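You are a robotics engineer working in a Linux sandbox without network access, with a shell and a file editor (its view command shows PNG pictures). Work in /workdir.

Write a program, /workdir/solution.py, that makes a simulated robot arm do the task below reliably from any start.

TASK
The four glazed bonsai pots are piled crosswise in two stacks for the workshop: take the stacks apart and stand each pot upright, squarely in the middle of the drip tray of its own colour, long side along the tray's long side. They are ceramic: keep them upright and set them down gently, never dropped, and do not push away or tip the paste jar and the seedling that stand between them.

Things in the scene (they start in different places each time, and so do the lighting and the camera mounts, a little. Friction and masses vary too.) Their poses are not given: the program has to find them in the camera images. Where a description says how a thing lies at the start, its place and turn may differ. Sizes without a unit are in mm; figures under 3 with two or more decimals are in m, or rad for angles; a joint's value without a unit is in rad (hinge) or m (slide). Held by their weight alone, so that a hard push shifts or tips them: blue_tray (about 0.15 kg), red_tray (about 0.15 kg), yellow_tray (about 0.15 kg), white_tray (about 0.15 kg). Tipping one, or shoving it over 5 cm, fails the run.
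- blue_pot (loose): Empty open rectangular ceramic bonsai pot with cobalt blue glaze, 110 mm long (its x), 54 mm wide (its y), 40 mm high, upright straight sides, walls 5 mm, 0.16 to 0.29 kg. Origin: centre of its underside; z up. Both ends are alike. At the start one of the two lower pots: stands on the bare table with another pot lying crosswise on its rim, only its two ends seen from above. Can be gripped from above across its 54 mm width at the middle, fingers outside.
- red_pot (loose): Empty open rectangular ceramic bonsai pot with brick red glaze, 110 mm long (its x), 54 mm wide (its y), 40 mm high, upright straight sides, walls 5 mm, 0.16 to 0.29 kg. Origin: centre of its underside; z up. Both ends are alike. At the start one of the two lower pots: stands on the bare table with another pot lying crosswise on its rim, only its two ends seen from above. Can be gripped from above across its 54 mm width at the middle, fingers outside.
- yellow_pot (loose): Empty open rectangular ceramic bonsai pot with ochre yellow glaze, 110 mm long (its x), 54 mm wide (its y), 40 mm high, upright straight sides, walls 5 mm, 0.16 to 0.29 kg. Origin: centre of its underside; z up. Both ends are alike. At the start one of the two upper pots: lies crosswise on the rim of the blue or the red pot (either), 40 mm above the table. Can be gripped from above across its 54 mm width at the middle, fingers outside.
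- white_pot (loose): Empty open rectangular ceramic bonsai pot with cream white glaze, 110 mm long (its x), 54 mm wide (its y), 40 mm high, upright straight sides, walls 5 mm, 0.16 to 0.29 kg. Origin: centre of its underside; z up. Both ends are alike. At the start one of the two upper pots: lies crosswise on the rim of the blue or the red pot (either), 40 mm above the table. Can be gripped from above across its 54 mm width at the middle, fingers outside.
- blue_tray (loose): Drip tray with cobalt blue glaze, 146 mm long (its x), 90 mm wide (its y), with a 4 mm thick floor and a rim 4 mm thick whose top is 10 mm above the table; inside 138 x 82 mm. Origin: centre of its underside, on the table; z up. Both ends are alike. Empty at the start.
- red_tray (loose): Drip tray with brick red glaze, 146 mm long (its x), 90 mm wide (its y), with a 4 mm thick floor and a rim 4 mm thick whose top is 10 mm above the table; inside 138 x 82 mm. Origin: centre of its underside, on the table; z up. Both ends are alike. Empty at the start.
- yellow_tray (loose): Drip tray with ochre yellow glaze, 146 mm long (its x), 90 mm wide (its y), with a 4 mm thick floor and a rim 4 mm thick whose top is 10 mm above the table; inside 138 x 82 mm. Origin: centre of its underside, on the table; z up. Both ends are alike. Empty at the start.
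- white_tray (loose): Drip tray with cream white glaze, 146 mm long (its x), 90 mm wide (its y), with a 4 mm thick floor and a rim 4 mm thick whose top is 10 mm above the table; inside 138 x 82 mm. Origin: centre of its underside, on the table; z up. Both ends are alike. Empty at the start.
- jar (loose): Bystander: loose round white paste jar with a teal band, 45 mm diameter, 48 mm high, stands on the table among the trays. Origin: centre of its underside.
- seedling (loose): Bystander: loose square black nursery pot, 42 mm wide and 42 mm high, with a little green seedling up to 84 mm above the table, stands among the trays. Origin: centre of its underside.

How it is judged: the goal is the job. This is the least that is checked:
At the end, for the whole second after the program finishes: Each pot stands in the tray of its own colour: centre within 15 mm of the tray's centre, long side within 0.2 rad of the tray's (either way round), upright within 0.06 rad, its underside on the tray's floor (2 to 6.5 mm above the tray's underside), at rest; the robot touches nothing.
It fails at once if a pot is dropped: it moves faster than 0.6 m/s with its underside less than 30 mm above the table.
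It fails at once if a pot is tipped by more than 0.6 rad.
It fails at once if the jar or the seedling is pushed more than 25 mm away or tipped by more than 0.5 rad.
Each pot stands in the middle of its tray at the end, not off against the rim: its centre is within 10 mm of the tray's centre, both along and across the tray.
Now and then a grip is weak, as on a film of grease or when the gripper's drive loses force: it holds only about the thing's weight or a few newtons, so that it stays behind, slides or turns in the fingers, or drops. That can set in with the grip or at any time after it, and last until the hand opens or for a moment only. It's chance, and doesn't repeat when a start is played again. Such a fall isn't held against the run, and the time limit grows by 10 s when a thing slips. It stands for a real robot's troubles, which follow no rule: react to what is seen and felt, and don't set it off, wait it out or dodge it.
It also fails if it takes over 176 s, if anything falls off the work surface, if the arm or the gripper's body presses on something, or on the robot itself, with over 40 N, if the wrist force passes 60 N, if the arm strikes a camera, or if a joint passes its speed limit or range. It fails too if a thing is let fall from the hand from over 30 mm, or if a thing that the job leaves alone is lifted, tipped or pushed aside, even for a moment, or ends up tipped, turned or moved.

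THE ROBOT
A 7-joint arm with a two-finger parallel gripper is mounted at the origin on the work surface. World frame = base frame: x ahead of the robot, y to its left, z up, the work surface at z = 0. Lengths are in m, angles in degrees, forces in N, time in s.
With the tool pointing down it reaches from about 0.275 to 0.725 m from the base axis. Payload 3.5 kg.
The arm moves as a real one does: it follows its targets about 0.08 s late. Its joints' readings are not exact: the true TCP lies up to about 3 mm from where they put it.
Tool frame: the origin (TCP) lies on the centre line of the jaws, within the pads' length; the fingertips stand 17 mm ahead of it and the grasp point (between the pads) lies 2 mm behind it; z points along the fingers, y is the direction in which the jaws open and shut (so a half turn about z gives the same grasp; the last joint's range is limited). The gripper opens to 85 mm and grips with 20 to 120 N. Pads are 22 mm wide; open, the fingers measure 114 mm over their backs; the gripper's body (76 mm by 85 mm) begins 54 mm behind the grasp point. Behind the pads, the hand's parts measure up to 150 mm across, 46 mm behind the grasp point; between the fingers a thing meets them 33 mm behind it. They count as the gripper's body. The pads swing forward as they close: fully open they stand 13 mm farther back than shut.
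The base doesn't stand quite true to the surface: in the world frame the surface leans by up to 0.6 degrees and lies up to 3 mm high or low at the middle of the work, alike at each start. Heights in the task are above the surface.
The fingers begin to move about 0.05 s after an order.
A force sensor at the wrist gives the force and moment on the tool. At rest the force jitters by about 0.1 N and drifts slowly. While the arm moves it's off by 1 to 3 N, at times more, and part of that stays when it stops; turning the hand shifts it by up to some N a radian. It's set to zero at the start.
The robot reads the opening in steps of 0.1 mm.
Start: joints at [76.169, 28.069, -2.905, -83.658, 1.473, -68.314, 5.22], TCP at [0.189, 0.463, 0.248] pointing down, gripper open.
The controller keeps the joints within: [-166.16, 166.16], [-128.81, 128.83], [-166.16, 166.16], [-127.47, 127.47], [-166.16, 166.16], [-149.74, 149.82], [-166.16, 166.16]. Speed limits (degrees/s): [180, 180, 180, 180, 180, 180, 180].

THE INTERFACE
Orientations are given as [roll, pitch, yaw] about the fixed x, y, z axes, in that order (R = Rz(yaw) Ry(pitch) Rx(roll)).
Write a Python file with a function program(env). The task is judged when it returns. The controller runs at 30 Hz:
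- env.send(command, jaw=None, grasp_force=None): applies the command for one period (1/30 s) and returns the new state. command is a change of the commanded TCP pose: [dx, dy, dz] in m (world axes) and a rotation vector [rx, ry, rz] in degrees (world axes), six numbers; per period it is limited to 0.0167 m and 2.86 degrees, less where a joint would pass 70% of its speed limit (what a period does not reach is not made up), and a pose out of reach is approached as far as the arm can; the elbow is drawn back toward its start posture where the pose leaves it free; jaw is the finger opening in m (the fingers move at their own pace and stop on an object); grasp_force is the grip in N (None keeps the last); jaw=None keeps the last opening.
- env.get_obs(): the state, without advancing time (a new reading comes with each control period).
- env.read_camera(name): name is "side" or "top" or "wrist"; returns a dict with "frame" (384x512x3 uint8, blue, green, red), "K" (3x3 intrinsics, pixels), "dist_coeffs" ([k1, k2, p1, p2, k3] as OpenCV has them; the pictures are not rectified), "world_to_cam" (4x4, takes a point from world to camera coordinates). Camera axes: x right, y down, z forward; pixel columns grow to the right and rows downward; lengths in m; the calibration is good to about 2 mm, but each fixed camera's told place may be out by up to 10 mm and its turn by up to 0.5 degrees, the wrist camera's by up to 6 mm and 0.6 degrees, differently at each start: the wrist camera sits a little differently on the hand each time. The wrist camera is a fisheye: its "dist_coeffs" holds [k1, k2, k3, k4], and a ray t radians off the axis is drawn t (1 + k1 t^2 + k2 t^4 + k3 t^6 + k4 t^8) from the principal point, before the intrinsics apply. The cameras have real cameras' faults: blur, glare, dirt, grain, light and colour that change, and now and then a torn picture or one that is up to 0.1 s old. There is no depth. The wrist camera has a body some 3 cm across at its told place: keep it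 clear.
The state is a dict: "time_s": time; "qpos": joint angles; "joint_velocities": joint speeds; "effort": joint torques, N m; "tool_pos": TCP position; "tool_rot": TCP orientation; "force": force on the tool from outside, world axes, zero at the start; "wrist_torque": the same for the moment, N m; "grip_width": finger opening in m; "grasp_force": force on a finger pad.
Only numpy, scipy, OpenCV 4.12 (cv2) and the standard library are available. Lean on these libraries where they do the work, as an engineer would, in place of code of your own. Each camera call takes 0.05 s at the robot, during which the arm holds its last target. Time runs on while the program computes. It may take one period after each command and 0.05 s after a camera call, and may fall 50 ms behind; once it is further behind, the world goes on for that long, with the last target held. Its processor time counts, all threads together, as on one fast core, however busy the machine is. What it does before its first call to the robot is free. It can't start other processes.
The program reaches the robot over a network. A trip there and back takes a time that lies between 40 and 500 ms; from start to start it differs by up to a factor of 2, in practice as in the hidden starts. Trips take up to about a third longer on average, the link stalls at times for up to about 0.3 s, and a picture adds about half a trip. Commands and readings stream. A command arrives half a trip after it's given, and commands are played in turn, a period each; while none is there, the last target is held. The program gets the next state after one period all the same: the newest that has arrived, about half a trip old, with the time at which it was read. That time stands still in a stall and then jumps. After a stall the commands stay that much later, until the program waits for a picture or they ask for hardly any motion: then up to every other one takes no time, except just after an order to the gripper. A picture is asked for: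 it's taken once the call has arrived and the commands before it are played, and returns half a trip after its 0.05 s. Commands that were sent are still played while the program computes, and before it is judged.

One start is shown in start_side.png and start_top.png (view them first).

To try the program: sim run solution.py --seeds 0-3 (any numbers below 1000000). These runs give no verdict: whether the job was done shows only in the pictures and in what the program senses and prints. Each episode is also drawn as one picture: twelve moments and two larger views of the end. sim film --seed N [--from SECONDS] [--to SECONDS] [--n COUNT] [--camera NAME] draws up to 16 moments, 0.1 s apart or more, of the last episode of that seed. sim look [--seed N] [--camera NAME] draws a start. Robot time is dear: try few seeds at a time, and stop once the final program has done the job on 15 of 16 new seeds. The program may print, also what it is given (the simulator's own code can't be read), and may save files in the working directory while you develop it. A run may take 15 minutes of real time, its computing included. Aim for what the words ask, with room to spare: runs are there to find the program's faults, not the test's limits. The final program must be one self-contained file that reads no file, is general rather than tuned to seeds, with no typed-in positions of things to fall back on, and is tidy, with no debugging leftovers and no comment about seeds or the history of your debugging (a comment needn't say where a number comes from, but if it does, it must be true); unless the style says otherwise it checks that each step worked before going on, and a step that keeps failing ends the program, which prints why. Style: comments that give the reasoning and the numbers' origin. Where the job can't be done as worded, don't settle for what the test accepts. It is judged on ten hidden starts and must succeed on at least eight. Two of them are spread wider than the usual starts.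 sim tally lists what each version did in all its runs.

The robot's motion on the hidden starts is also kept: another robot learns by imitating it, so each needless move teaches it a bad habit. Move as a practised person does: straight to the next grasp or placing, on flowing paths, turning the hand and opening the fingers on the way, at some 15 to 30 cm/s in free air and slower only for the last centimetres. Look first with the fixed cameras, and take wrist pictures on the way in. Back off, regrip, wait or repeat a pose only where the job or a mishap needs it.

View /workdir/start_side.png

View /workdir/start_top.png

```bash
cd /workdir; ls -la; sim --help; sim run --help; sim look --help; sim film --help; nproc; python3 -V
```

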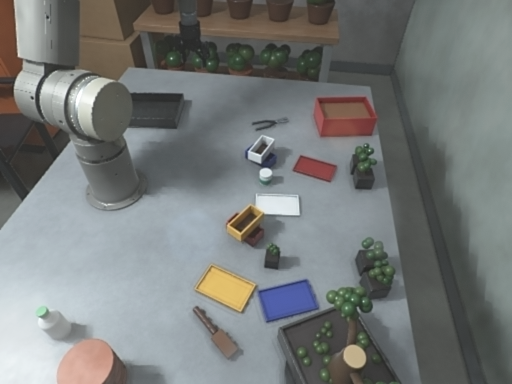

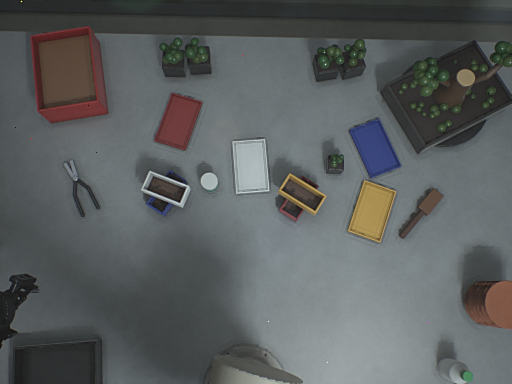

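```text
total 460
drwxr-xr-x  3 agent agent   4096 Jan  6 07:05 .
drwxr-xr-x 23 root  root    4096 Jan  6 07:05 ..
drwxr-xr-x  2 agent agent   4096 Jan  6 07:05 pics
-rw-r--r--  1 agent agent 223953 Jan  1  1970 start_side.png
-rw-r--r--  1 agent agent 231367 Jan  1  1970 start_top.png
usage: sim [-h] {run,look,film,tally} ...

positional arguments:
  {run,look,film,tally}

options:
  -h, --help            show this help message and exit
usage: sim run [-h] [--seeds SEEDS] [--film] program

positional arguments:
  program

options:
  -h, --help     show this help message and exit
  --seeds SEEDS
  --film
usage: sim look [-h] [--seed SEED] [--camera CAMERA]

options:
  -h, --help       show this help message and exit
  --seed SEED
  --camera CAMERA
usage: sim film [-h] [--seed SEED] [--from START] [--to STOP] [--n N]
                [--camera CAMERA]

options:
  -h, --help       show this help message and exit
  --seed SEED
  --from START
  --to STOP
  --n N
  --camera CAMERA
4
Python 3.13.15
```

```bash
cd /workdir; ls pics; for s in 1 2 3; do sim look --seed $s --camera top; done; sim look --seed 1 --camera wrist; sim look --seed 1; ls pics; sim tally
mkdir -p data
cat > probe.py <<'E'
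import numpy as np, pickle, time, cv2, os
def program(env):
    o=env.get_obs(); print(o)
    d={'obs':o}
    for n in ['top','side','wrist']:
        d[n]=env.read_camera(n); print(n,{k:v for k,v in d[n].items() if k!='frame'}, env.get_obs()['time_s'])
    d['top2']=env.read_camera('top')
    pickle.dump(d,open('data/p_%d.pkl'%(time.time_ns()),'wb'))
E
sim run probe.py --seeds 0; ls data
```

```text
picture: /workdir/pics/look_1.png
picture: /workdir/pics/look_2.png
picture: /workdir/pics/look_3.png
picture: /workdir/pics/look_4.png
picture: /workdir/pics/look_5.png
look_1.png
look_2.png
look_3.png
look_4.png
look_5.png
no runs yet
seed 0: ran (3.03 s)
  peaks (forces smoothed over 0.04 s; joint_speed as a share of its limit): {'wrist_N': 0.06, 'joint_speed': 0.0}
  printed:
    {'time_s': 0.0, 'qpos': array([ 76.17140329,  28.07180326,  -2.80287558, -83.66310622,
             1.5306422 , -68.31408677,   5.22005025]), 'joint_velocities': array([-0.03457784, -0.07770424, -0.03032417, -0.00967414,  0.08278036,
            0.23766953,  0.02446993]), 'effort': array([-2.26048647e-01, -7.51552503e+01, -7.52432585e+00,  2.72137664e+01,
           -1.99745926e+00, -7.73587187e-02,  4.38786887e-02]), 'tool_pos': array([0.18746971, 0.4635817 , 0.24800235]), 'tool_rot': array([-1.79898165e+02,  2.38893742e-02,  6.79121556e+01]), 'force': array([0., 0., 0.]), 'wrist_torque': array([-0.0033253 , -0.00215093, -0.00500178]), 'grasp_force': 0.0, 'grip_width': 0.085442}
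    top {'K': array([[487.06133333,   0.        , 249.81466667],
           [  0.        , 486.64533333, 186.84933333],
           [  0.        ,   0.        ,   1.        ]]), 'dist_coeffs': array([0., 0., 0., 0., 0.]), 'world_to_cam': array([[-2.57499480e-02, -9.99656780e-01, -4.82302548e-03,
             9.07622126e-03],
           [-9.75784020e-01,  2.61827596e-02, -2.17163554e-01,
             5.03018617e-01],
           [ 2.17215299e-01, -8.85719038e-04, -9.76123317e-01,
             1.20447441e+00],
           [ 0.00000000e+00,  0.00000000e+00,  0.00000000e+00,
             1.00000000e+00]])} 0.2667
    side {'K': array([[351.81866667,   0.        , 255.5       ],
           [  0.        , 351.81866667, 191.5       ],
           [  0.        ,   0.        ,   1.        ]]), 'dist_coeffs': array([-0.05,  0.06,  0.  ,  0.  ,  0.  ]), 'world_to_cam': array([[ 9.91647284e-01,  1.28975822e-01,  9.49845424e-04,
            -4.95074032e-01],
           [ 9.35949064e-02, -7.14510452e-01, -6.93335999e-01,
            -7.97256298e-03],
           [-8.87449059e-02,  6.87633661e-01, -7.20613828e-01,
             1.22160446e+00],
           [ 0.00000000e+00,  0.00000000e+00,  0.00000000e+00,
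             1.00000000e+00]])} 0.7583
    wrist {'K': array([[122.  ,   0.  , 256.3 ],
           [  0.  , 121.76, 189.62],
           [  0.  ,   0.  ,   1.  ]]), 'dist_coeffs': array([ 0.1013, -0.0175,  0.    ,  0.    ]), 'world_to_cam': array([[ 9.26361619e-01, -3.76633989e-01, -9.94809131e-04,
             1.89206351e-02],
           [-3.63527958e-01, -8.94810789e-01,  2.59154539e-01,
             4.48905129e-01],
           [-9.84965739e-02, -2.39709178e-01, -9.65835356e-01,
             5.06771248e-01],
           [ 0.00000000e+00,  0.00000000e+00,  0.00000000e+00,
             1.00000000e+00]])} 1.175
1 run
p_1799219186187808712.pkl
```

```bash
cd /workdir; python3 -c "
import cv2,numpy as np
ims=[cv2.imread('pics/look_%d.png'%i) for i in range(1,6)]
print([i.shape for i in ims])
cv2.imwrite('v.png',np.vstack([np.hstack(ims[:2]),np.hstack(ims[2:4])]))
"; ls pics
```

View /workdir/v.png

```text
[(384, 512, 3), (384, 512, 3), (384, 512, 3), (384, 512, 3), (384, 512, 3)]
look_1.png
look_2.png
look_3.png
look_4.png
look_5.png
```

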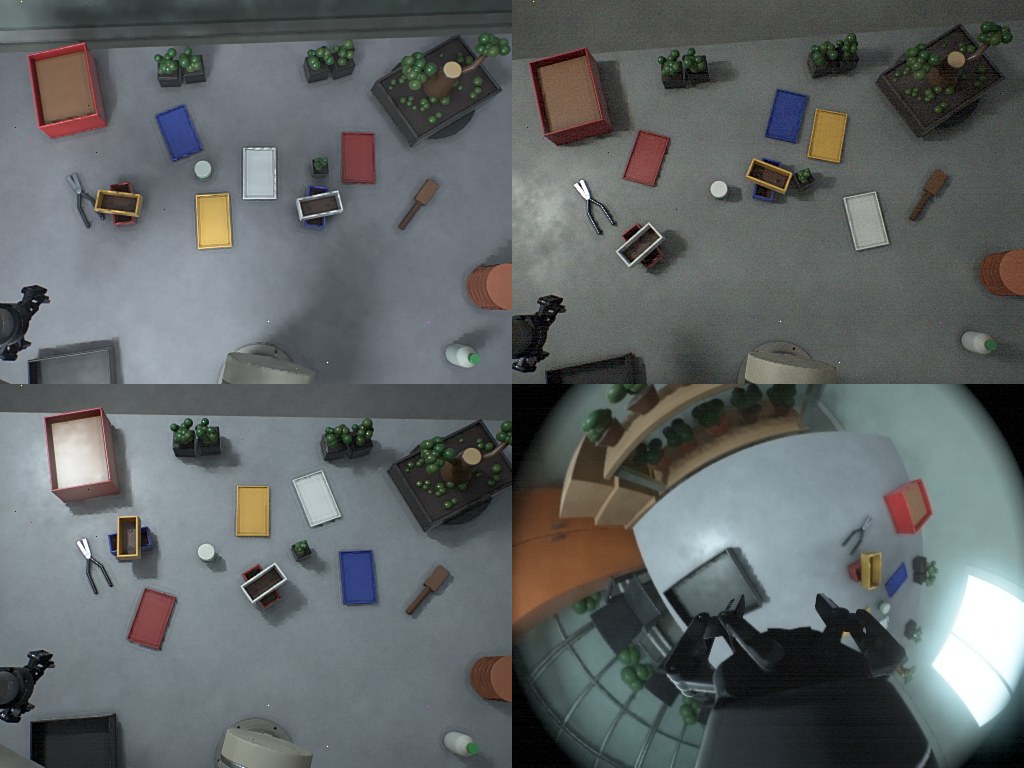

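```bash
cd /workdir; sim run probe.py --seeds 1-7 | grep -E "seed|\} [0-9]"; python3 -c "
import cv2,numpy as np,pickle,glob
from scipy.spatial.transform import Rotation as R
np.set_printoptions(precision=4,suppress=True)
fs=sorted(glob.glob('data/p_*'))
ims=[]
for f in fs:
    d=pickle.load(open(f,'rb'));o=d['obs']
    T=np.eye(4);T[:3,:3]=R.from_euler('xyz',o['tool_rot'],degrees=True).as_matrix();T[:3,3]=o['tool_pos']
    X=np.linalg.inv(T)@np.linalg.inv(d['wrist']['world_to_cam'])
    print(o['tool_pos'],o['tool_rot'],X[:3,3],R.from_matrix(X[:3,:3]).as_euler('xyz',degrees=True),np.linalg.inv(d['top']['world_to_cam'])[:3,3],d['top']['K'][0,0],d['wrist']['K'][0,0])
    ims.append(cv2.resize(d['top']['frame'][60:280,80:440],None,fx=2.5,fy=2.5,interpolation=cv2.INTER_CUBIC))
cv2.imwrite('v.png',np.vstack([np.hstack(ims[i:i+2]) for i in (0,2,4,6)]))
"
```

View /workdir/v.png

```text
seed 1: ran (2.41 s)
           [ 0.        ,  0.        ,  0.        ,  1.        ]])} 0.2
           [ 0.        ,  0.        ,  0.        ,  1.        ]])} 0.4833
             1.00000000e+00]])} 0.7417
seed 2: ran (2.45 s)
             1.00000000e+00]])} 0.2
           [ 0.        ,  0.        ,  0.        ,  1.        ]])} 0.5
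             1.00000000e+00]])} 0.775
seed 3: ran (2.58 s)
           [ 0.        ,  0.        ,  0.        ,  1.        ]])} 0.225
           [ 0.        ,  0.        ,  0.        ,  1.        ]])} 0.55
             1.00000000e+00]])} 0.8833
seed 4: ran (2.41 s)
             1.00000000e+00]])} 0.2083
           [ 0.        ,  0.        ,  0.        ,  1.        ]])} 0.4833
             1.00000000e+00]])} 0.7583
seed 5: ran (2.45 s)
           [ 0.        ,  0.        ,  0.        ,  1.        ]])} 0.2167
           [ 0.        ,  0.        ,  0.        ,  1.        ]])} 0.5
             1.00000000e+00]])} 0.775
seed 6: ran (3.16 s)
             1.00000000e+00]])} 0.3
           [ 0.        ,  0.        ,  0.        ,  1.        ]])} 0.725
             1.00000000e+00]])} 1.2917
seed 7: ran (2.38 s)
           [ 0.        ,  0.        ,  0.        ,  1.        ]])} 0.2
           [ 0.        ,  0.        ,  0.        ,  1.        ]])} 0.4583
             1.00000000e+00]])} 0.7333
[0.1875 0.4636 0.248 ] [-179.8982    0.0239   67.9122] [ 0.0648 -0.0178 -0.1251] [-14.996    0.0448  90.0375] [ 0.2294 -0.003   1.285 ] 487.0613333333333 122.0
[0.1875 0.4636 0.248 ] [-179.8983    0.0237   67.9126] [ 0.0648 -0.0178 -0.1251] [-14.9962   0.0449  90.0386] [0.207 0.009 1.303] 487.0613333333333 122.0
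[0.1875 0.4636 0.248 ] [-179.898     0.0236   67.9122] [ 0.0648 -0.0178 -0.1251] [-14.9962   0.0452  90.0382] [0.2346 0.0075 1.3127] 487.0613333333333 122.0
[0.1875 0.4636 0.248 ] [-179.8984    0.0232   67.913 ] [ 0.0648 -0.0178 -0.1251] [-14.9966   0.0446  90.0385] [0.222  0.024  1.3127] 487.0613333333333 122.0
[0.1875 0.4636 0.248 ] [-179.8981    0.0234   67.913 ] [ 0.0648 -0.0178 -0.1251] [-14.9964   0.0451  90.0391] [ 0.2089 -0.0047  1.3046] 487.0613333333333 122.0
[0.1875 0.4636 0.248 ] [-179.8982    0.0241   67.9131] [ 0.0648 -0.0178 -0.1251] [-14.9958   0.0448  90.0383] [0.219  0.0196 1.2935] 487.0613333333333 122.0
[0.1875 0.4636 0.248 ] [-179.8983    0.0244   67.9123] [ 0.0648 -0.0178 -0.1251] [-14.9955   0.045   90.0386] [ 0.2028 -0.0025  1.288 ] 487.0613333333333 122.0
[0.1875 0.4636 0.248 ] [-179.8985    0.0231   67.9124] [ 0.0648 -0.0178 -0.1251] [-14.9968   0.0445  90.038 ] [ 0.2445 -0.0054  1.2986] 487.0613333333333 122.0
```

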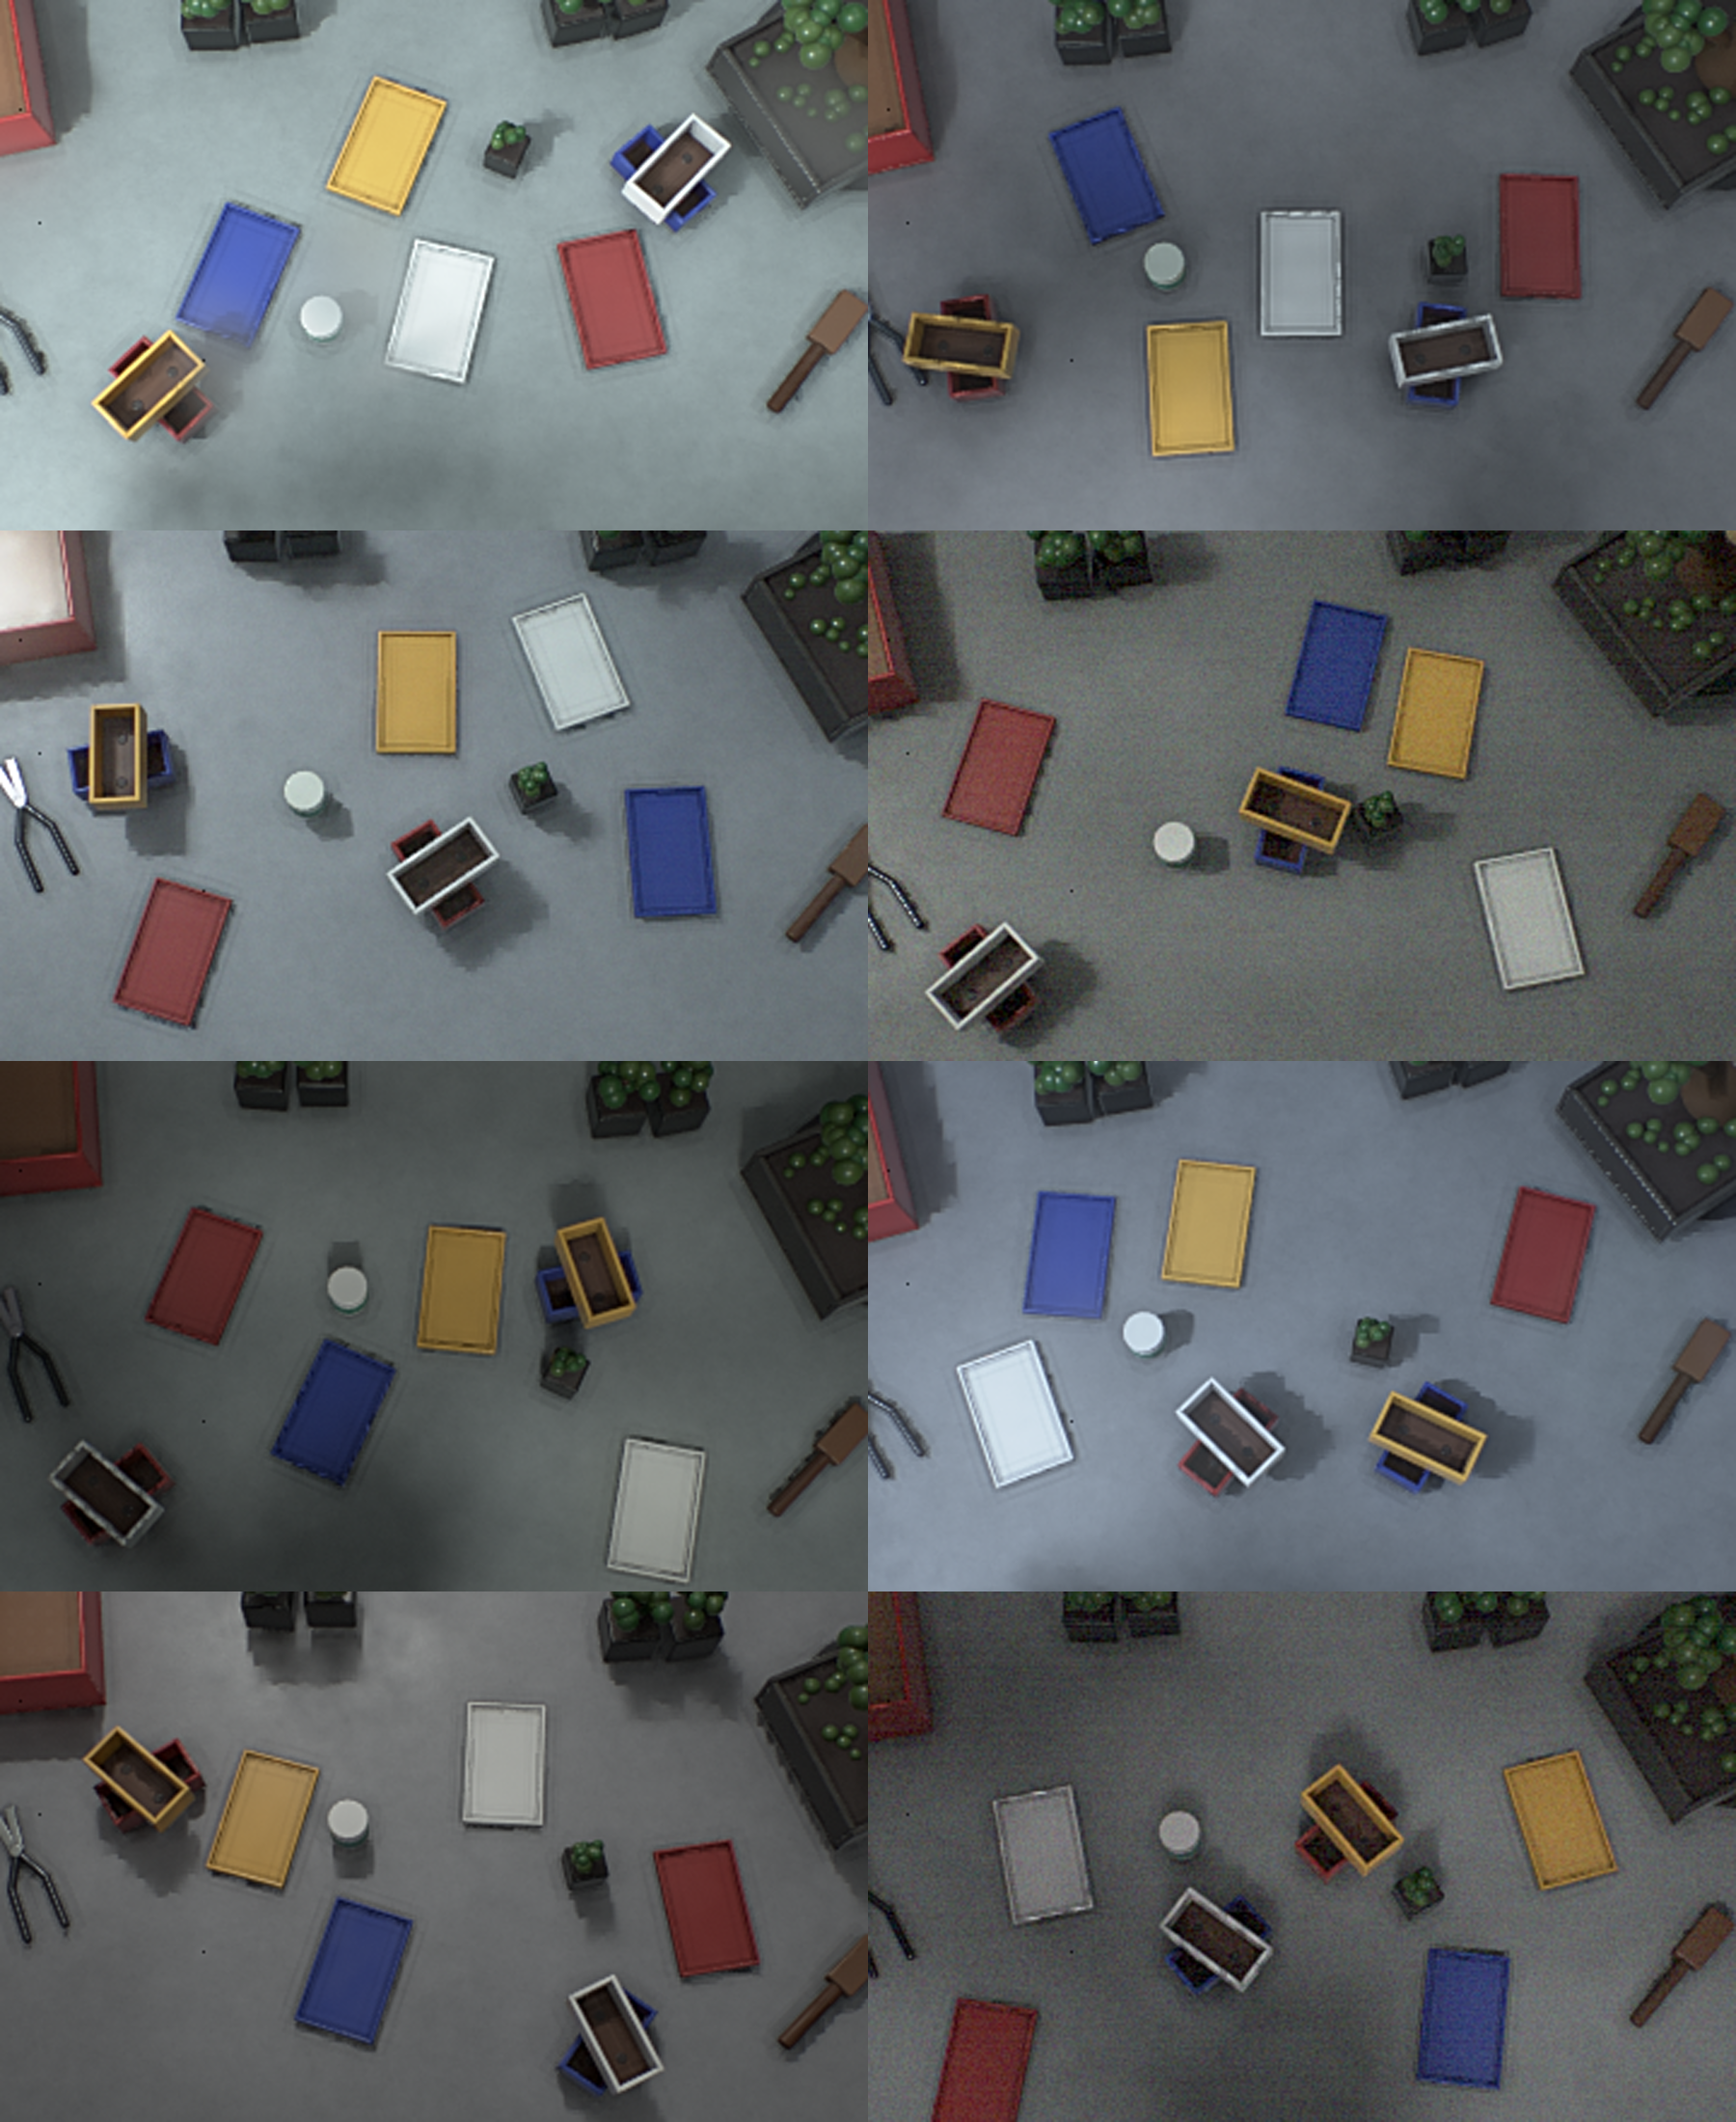

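```bash
cd /workdir; cat > coarse.py <<'E'
import numpy as np, cv2
from scipy.spatial.transform import Rotation as Rot
COL=('blue','red','yellow','white')
def glaze(frame):
    im=cv2.GaussianBlur(frame.astype(np.float32),(0,0),0.7)
    mid=im[90:300:3,130:390:3].reshape(-1,3)
    im*=1/np.median(mid/(mid.mean(1,keepdims=True)+1),axis=0)
    lvl=np.median(mid)
    b,g,r=cv2.split(im)
    n=np.maximum(np.maximum(b,g),r)+0.25*lvl
    return dict(blue=(b-np.maximum(r,g))/n*2.5, red=(r-g-abs(g-b))/n*2.5, yellow=(np.minimum(r,g)-b)/n*3,
       white=np.log(np.minimum(np.minimum(b,g),r)+0.25*lvl)*2)
def proj(c,P):
    T=c['world_to_cam'];X=P@T[:3,:3].T+T[:3,3]
    return X[...,:2]/X[...,2:]*np.diag(c['K'])[:2]+c['K'][:2,2]
S=0.003
def plane(c,f,z):
    x,y=np.meshgrid(np.arange(0.18,0.82,S),np.arange(-0.55,0.55,S),indexing='ij')
    uv=proj(c,np.dstack([x,y,x*0+z])).astype(np.float32)
    return cv2.remap(f,uv,None,cv2.INTER_LINEAR,borderMode=cv2.BORDER_REPLICATE),x,y
def tmpl(kind,a):
    k=np.arange(-32,33)*S
    x,y=np.meshgrid(k,k,indexing='ij')
    u=x*np.cos(a)+y*np.sin(a);v=-x*np.sin(a)+y*np.cos(a)
    hx,hy=(.073,.045) if kind=='tray' else (.055,.027)
    d=np.maximum(abs(u)-hx,abs(v)-hy)
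    if kind=='tray': pos=(d<-.002)&(d>-.02);neg=[(d>.001)&(d<.01)]
    else: pos=(d<0)&(d>-.005);neg=[(d>.002)&(d<.009),d<-.012]
    if kind=='low': m=abs(u)>.03; pos=pos&m; neg=[n&m for n in neg]
    return (pos/pos.sum()-sum(n/n.sum() for n in neg)/len(neg)).astype(np.float32)
def find(c,f,kind,z):
    im,x,y=plane(c,f,z);best=(-9,)
    for a in np.radians(np.arange(0,180,6)):
        r=cv2.filter2D(im,-1,tmpl(kind,a));i=np.unravel_index(r.argmax(),r.shape)
        if r[i]>best[0]:best=(r[i],x[i],y[i],a)
    return best
def survey(c):
    G=glaze(c['frame']);out={}
    for n in COL:
        f=G[n] if n=='white' else np.clip(G[n],0,1)
        out[n+'_tray']=find(c,f,'tray',.008)+(.01,)
        z=.08 if n in('yellow','white') else .04
        out[n+'_pot']=find(c,f,'pot' if z>.05 else 'low',z)+(z,)
    return out
if __name__=='__main__':
    import glob,pickle,time
    ims=[]
    for f in sorted(glob.glob('data/p_*')):
        c=pickle.load(open(f,'rb'))['top'];t=time.time();o=survey(c);print(round(time.time()-t,2),{k:np.round(v[:3],2).tolist() for k,v in o.items()})
        im=cv2.resize(c['frame'],None,fx=2,fy=2)
        for k,(s,x,y,a,z) in o.items():
            hx,hy=(.073,.045) if 'tray' in k else (.055,.027)
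            P=np.array([[x+i*hx*np.cos(a)-j*hy*np.sin(a),y+i*hx*np.sin(a)+j*hy*np.cos(a),z] for i,j in((1,1),(1,-1),(-1,-1),(-1,1))])
            cv2.polylines(im,[np.int32(proj(c,P)*2+.5)],True,(0,255,0))
        ims.append(im[100:600,100:950])
    cv2.imwrite('v.png',np.vstack([np.hstack(ims[i:i+2]) for i in (0,2,4,6)]))
E
python3 coarse.py
```

View /workdir/v.png

```text
1.48 {'blue_tray': [0.74, 0.56, 0.19], 'blue_pot': [0.63, 0.65, -0.29], 'red_tray': [0.9, 0.52, -0.23], 'red_pot': [0.52, 0.43, 0.26], 'yellow_tray': [0.81, 0.71, 0.02], 'yellow_pot': [0.56, 0.42, 0.27], 'white_tray': [0.58, 0.51, -0.04], 'white_pot': [1.34, 0.65, -0.29]}
1.29 {'blue_tray': [0.79, 0.67, 0.21], 'blue_pot': [0.55, 0.44, -0.15], 'red_tray': [0.89, 0.58, -0.29], 'red_pot': [0.56, 0.47, 0.36], 'yellow_tray': [0.89, 0.42, 0.12], 'yellow_pot': [0.61, 0.46, 0.36], 'white_tray': [0.86, 0.54, -0.01], 'white_pot': [1.33, 0.44, -0.16]}
1.31 {'blue_tray': [0.79, 0.48, -0.27], 'blue_pot': [0.51, 0.56, 0.35], 'red_tray': [0.86, 0.36, 0.28], 'red_pot': [0.58, 0.45, -0.01], 'yellow_tray': [0.82, 0.66, 0.02], 'yellow_pot': [0.53, 0.56, 0.34], 'white_tray': [0.68, 0.77, 0.5], 'white_pot': [1.52, 0.45, -0.02]}
1.22 {'blue_tray': [0.85, 0.72, -0.09], 'blue_pot': [0.63, 0.53, -0.02], 'red_tray': [0.82, 0.63, 0.31], 'red_pot': [0.57, 0.38, 0.33], 'yellow_tray': [0.82, 0.65, -0.2], 'yellow_pot': [0.6, 0.53, -0.02], 'white_tray': [0.91, 0.4, -0.27], 'white_pot': [1.52, 0.38, 0.32]}
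1.22 {'blue_tray': [0.89, 0.45, 0.1], 'blue_pot': [0.64, 0.61, -0.18], 'red_tray': [0.89, 0.6, 0.26], 'red_pot': [0.57, 0.34, 0.32], 'yellow_tray': [0.86, 0.61, -0.03], 'yellow_pot': [0.62, 0.62, -0.18], 'white_tray': [0.69, 0.37, -0.26], 'white_pot': [1.46, 0.33, 0.32]}
1.27 {'blue_tray': [0.71, 0.66, 0.22], 'blue_pot': [0.62, 0.41, -0.15], 'red_tray': [0.89, 0.61, -0.32], 'red_pot': [0.52, 0.42, 0.06], 'yellow_tray': [0.81, 0.68, 0.06], 'yellow_pot': [0.67, 0.4, -0.15], 'white_tray': [0.63, 0.48, 0.3], 'white_pot': [1.29, 0.42, 0.06]}
1.29 {'blue_tray': [0.81, 0.42, 0.07], 'blue_pot': [0.5, 0.37, -0.2], 'red_tray': [0.88, 0.53, -0.31], 'red_pot': [0.44, 0.6, 0.33], 'yellow_tray': [0.72, 0.59, 0.2], 'yellow_pot': [0.58, 0.6, 0.33], 'white_tray': [0.66, 0.68, -0.07], 'white_pot': [1.49, 0.37, -0.2]}
1.28 {'blue_tray': [0.84, 0.39, -0.21], 'blue_pot': [0.62, 0.46, 0.06], 'red_tray': [0.91, 0.32, 0.31], 'red_pot': [0.6, 0.59, -0.08], 'yellow_tray': [0.82, 0.62, -0.32], 'yellow_pot': [0.63, 0.59, -0.08], 'white_tray': [0.74, 0.56, 0.26], 'white_pot': [1.71, 0.46, 0.06]}
```

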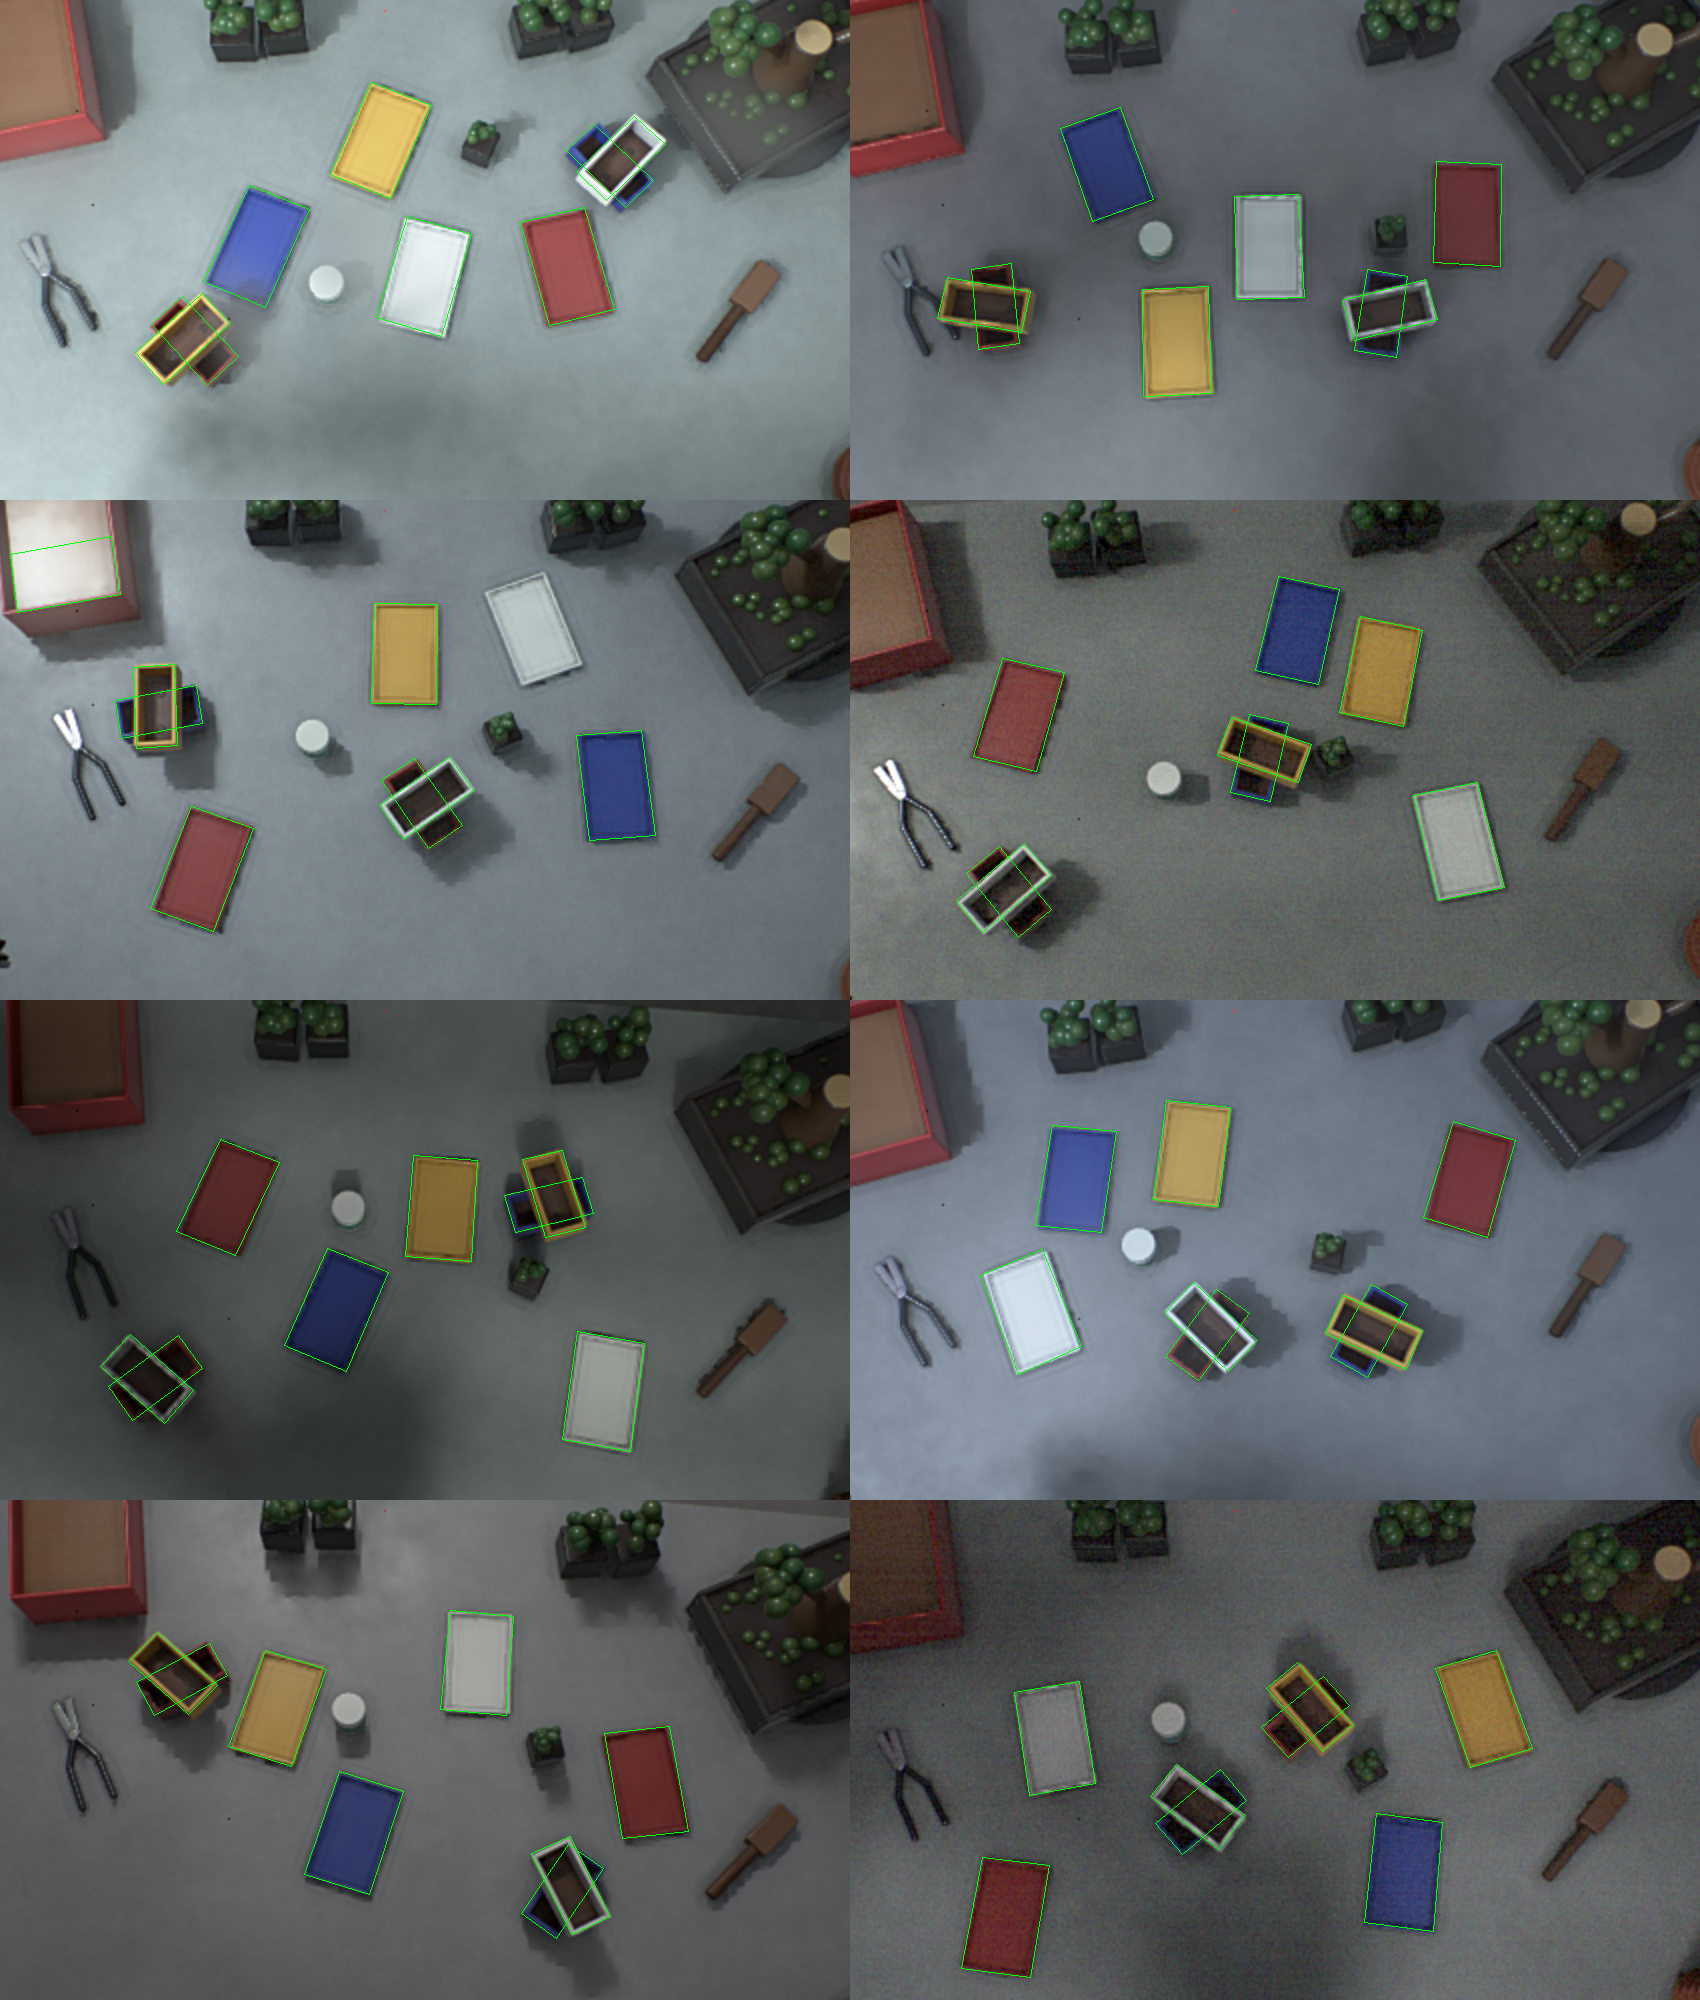

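```bash
cd /workdir; sed '/^if __name__/,$d' coarse.py > probe2.py; cat >> probe2.py <<'E'
import pickle,time
def proj(c,P):
    T=c['world_to_cam'];X=P@T[:3,:3].T+T[:3,3]
    if len(c['dist_coeffs'])==4:
        r=np.hypot(X[...,0],X[...,1]);t=np.arctan2(r,X[...,2]);k=c['dist_coeffs']
        return X[...,:2]*(t*(1+k[0]*t*t+k[1]*t**4)/r)[...,None]*np.diag(c['K'])[:2]+c['K'][:2,2]
    return X[...,:2]/X[...,2:]*np.diag(c['K'])[:2]+c['K'][:2,2]
def local(c,n,kind,z,p,a0):
    f=glaze(c['frame'])[n]
    if n!='white': f=np.clip(f,0,1)
    k=np.arange(-42,43)*S
    x,y=np.meshgrid(p[0]+k,p[1]+k,indexing='ij')
    im=cv2.remap(f,proj(c,np.dstack([x,y,x*0+z])).astype(np.float32),None,1);best=(-9,)
    for a in a0+np.radians(np.arange(-8,9,2)):
        r=cv2.matchTemplate(im,tmpl(kind,a),cv2.TM_CCORR);i=np.unravel_index(r.argmax(),r.shape)
        if r[i]>best[0]:best=(r[i],x[i[0]+32,0],y[0,i[1]+32],a)
    return best
def program(env):
    log=[];pics=[]
    o=env.get_obs();st=dict(p=o['tool_pos'].copy(),R=Rot.from_euler('xyz',o['tool_rot'],degrees=True),yaw=np.radians(o['tool_rot'][2]))
    def step(p,yaw,**k):
        R=Rot.from_euler('xyz',[np.pi,0,yaw])
        o=env.send(np.r_[p-st['p'],(R*st['R'].inv()).as_rotvec(degrees=True)],**k);st.update(p=p,R=R,yaw=yaw);log.append((p,yaw,o));return o
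    def move(p,yaw,v=.25,**k):
        p=np.array(p);p0,y0=st['p'],st['yaw'];n=int(30*max(1.6*np.linalg.norm(p-p0)/v,abs(yaw-y0)*1.3,.3))
        for i in range(1,n+1):
            s=.5-.5*np.cos(np.pi*i/n);step(p0+(p-p0)*s,y0+(yaw-y0)*s,**k)
    def wait(n,**k):
        for i in range(n):o=step(st['p'],st['yaw'],**k)
        return o
    def pic(n,tag):
        c=env.read_camera(n);c['obs']=env.get_obs();c['tag']=tag;c['name']=n;c['k']=len(log);pics.append(c);return c
    def near(a,p):
        az=np.arctan2(p[1],p[0]);return az+(a-az+np.pi/2)%np.pi-np.pi/2
    c=pic('top','start');pic('side','start');pic('wrist','start');W=survey(c)
    try:
      for n in('yellow','white','red','blue'):
        s,x,y,a,z=W[n+'_pot'];a=near(a,(x,y))
        move([x,y,.15],a,jaw=.085);move([x,y,z+.06],a);c=pic('wrist','pot '+n);pic('wrist','pot2 '+n)
        s,x2,y2,a=local(c,n,'pot',z,(x,y),a);print(n,s,x2-x,y2-y);x,y=x2,y2
        move([x,y,z-.008],a,v=.1);o=wait(30,jaw=0.,grasp_force=40);print(o['grip_width'],o['grasp_force'],o['force']);pic('wrist','grip '+n)
        move([x,y,.15],a);print(wait(15)['force'])
        s,x,y,a,z=W[n+'_tray'];a=near(a,(x,y))
        d=st['p'][:2]-(x,y);d*=.08/np.linalg.norm(d)
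        move([x+d[0],y+d[1],.14],a);c=pic('wrist','trayoff '+n)
        move([x,y,.1],a);pic('wrist','tray '+n)
        s,x2,y2,a=local(c,n,'tray',z,(x,y),a);print(n,s,x2-x,y2-y);x,y=x2,y2
        move([x,y,.048],a,v=.12);f0=wait(12)['force']
        while st['p'][2]>.025:
            o=step(st['p']-[0,0,.0003],a)
            if o['force'][2]-f0[2]>4:break
        print('touch',o['tool_pos'],st['p'],wait(15)['force']-f0);pic('wrist','down '+n)
        wait(20,jaw=.085);move([x,y,.15],a);pic('wrist','after '+n)
      pic('top','end');pic('side','end')
    finally:
      pickle.dump(dict(log=log,pics=pics),open('data/r_%d.pkl'%time.time_ns(),'wb'))
E
sim run probe2.py --seeds 1; ls pics
```

```text
seed 1: stopped at 13.92 s: the force at the wrist passed 60 N (13.92 s, 0.72 s of it while the program computed)
  peaks (forces smoothed over 0.04 s; joint_speed as a share of its limit): {'wrist_N': 60.11, 'joint_speed': 0.27}
  printed:
    yellow 0.44019312 0.006000000000000005 -0.015000000000000013
    0.053312000000000005 44.32834982872009 [-0.7745755   2.11911156  5.08462974]
    [ 0.55752218 -0.08304007 -2.31406324]
    yellow 0.51479995 0.009000000000000008 -0.015
    touch [0.42724617 0.10345939 0.03648147] [0.426  0.104  0.0339] [-12.1551675    6.22248597  57.57347629]
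seed 1 drawn, picture: /workdir/pics/film_9_1.png
1 run
film_9_1.png
look_1.png
look_2.png
look_3.png
look_4.png
look_5.png
```

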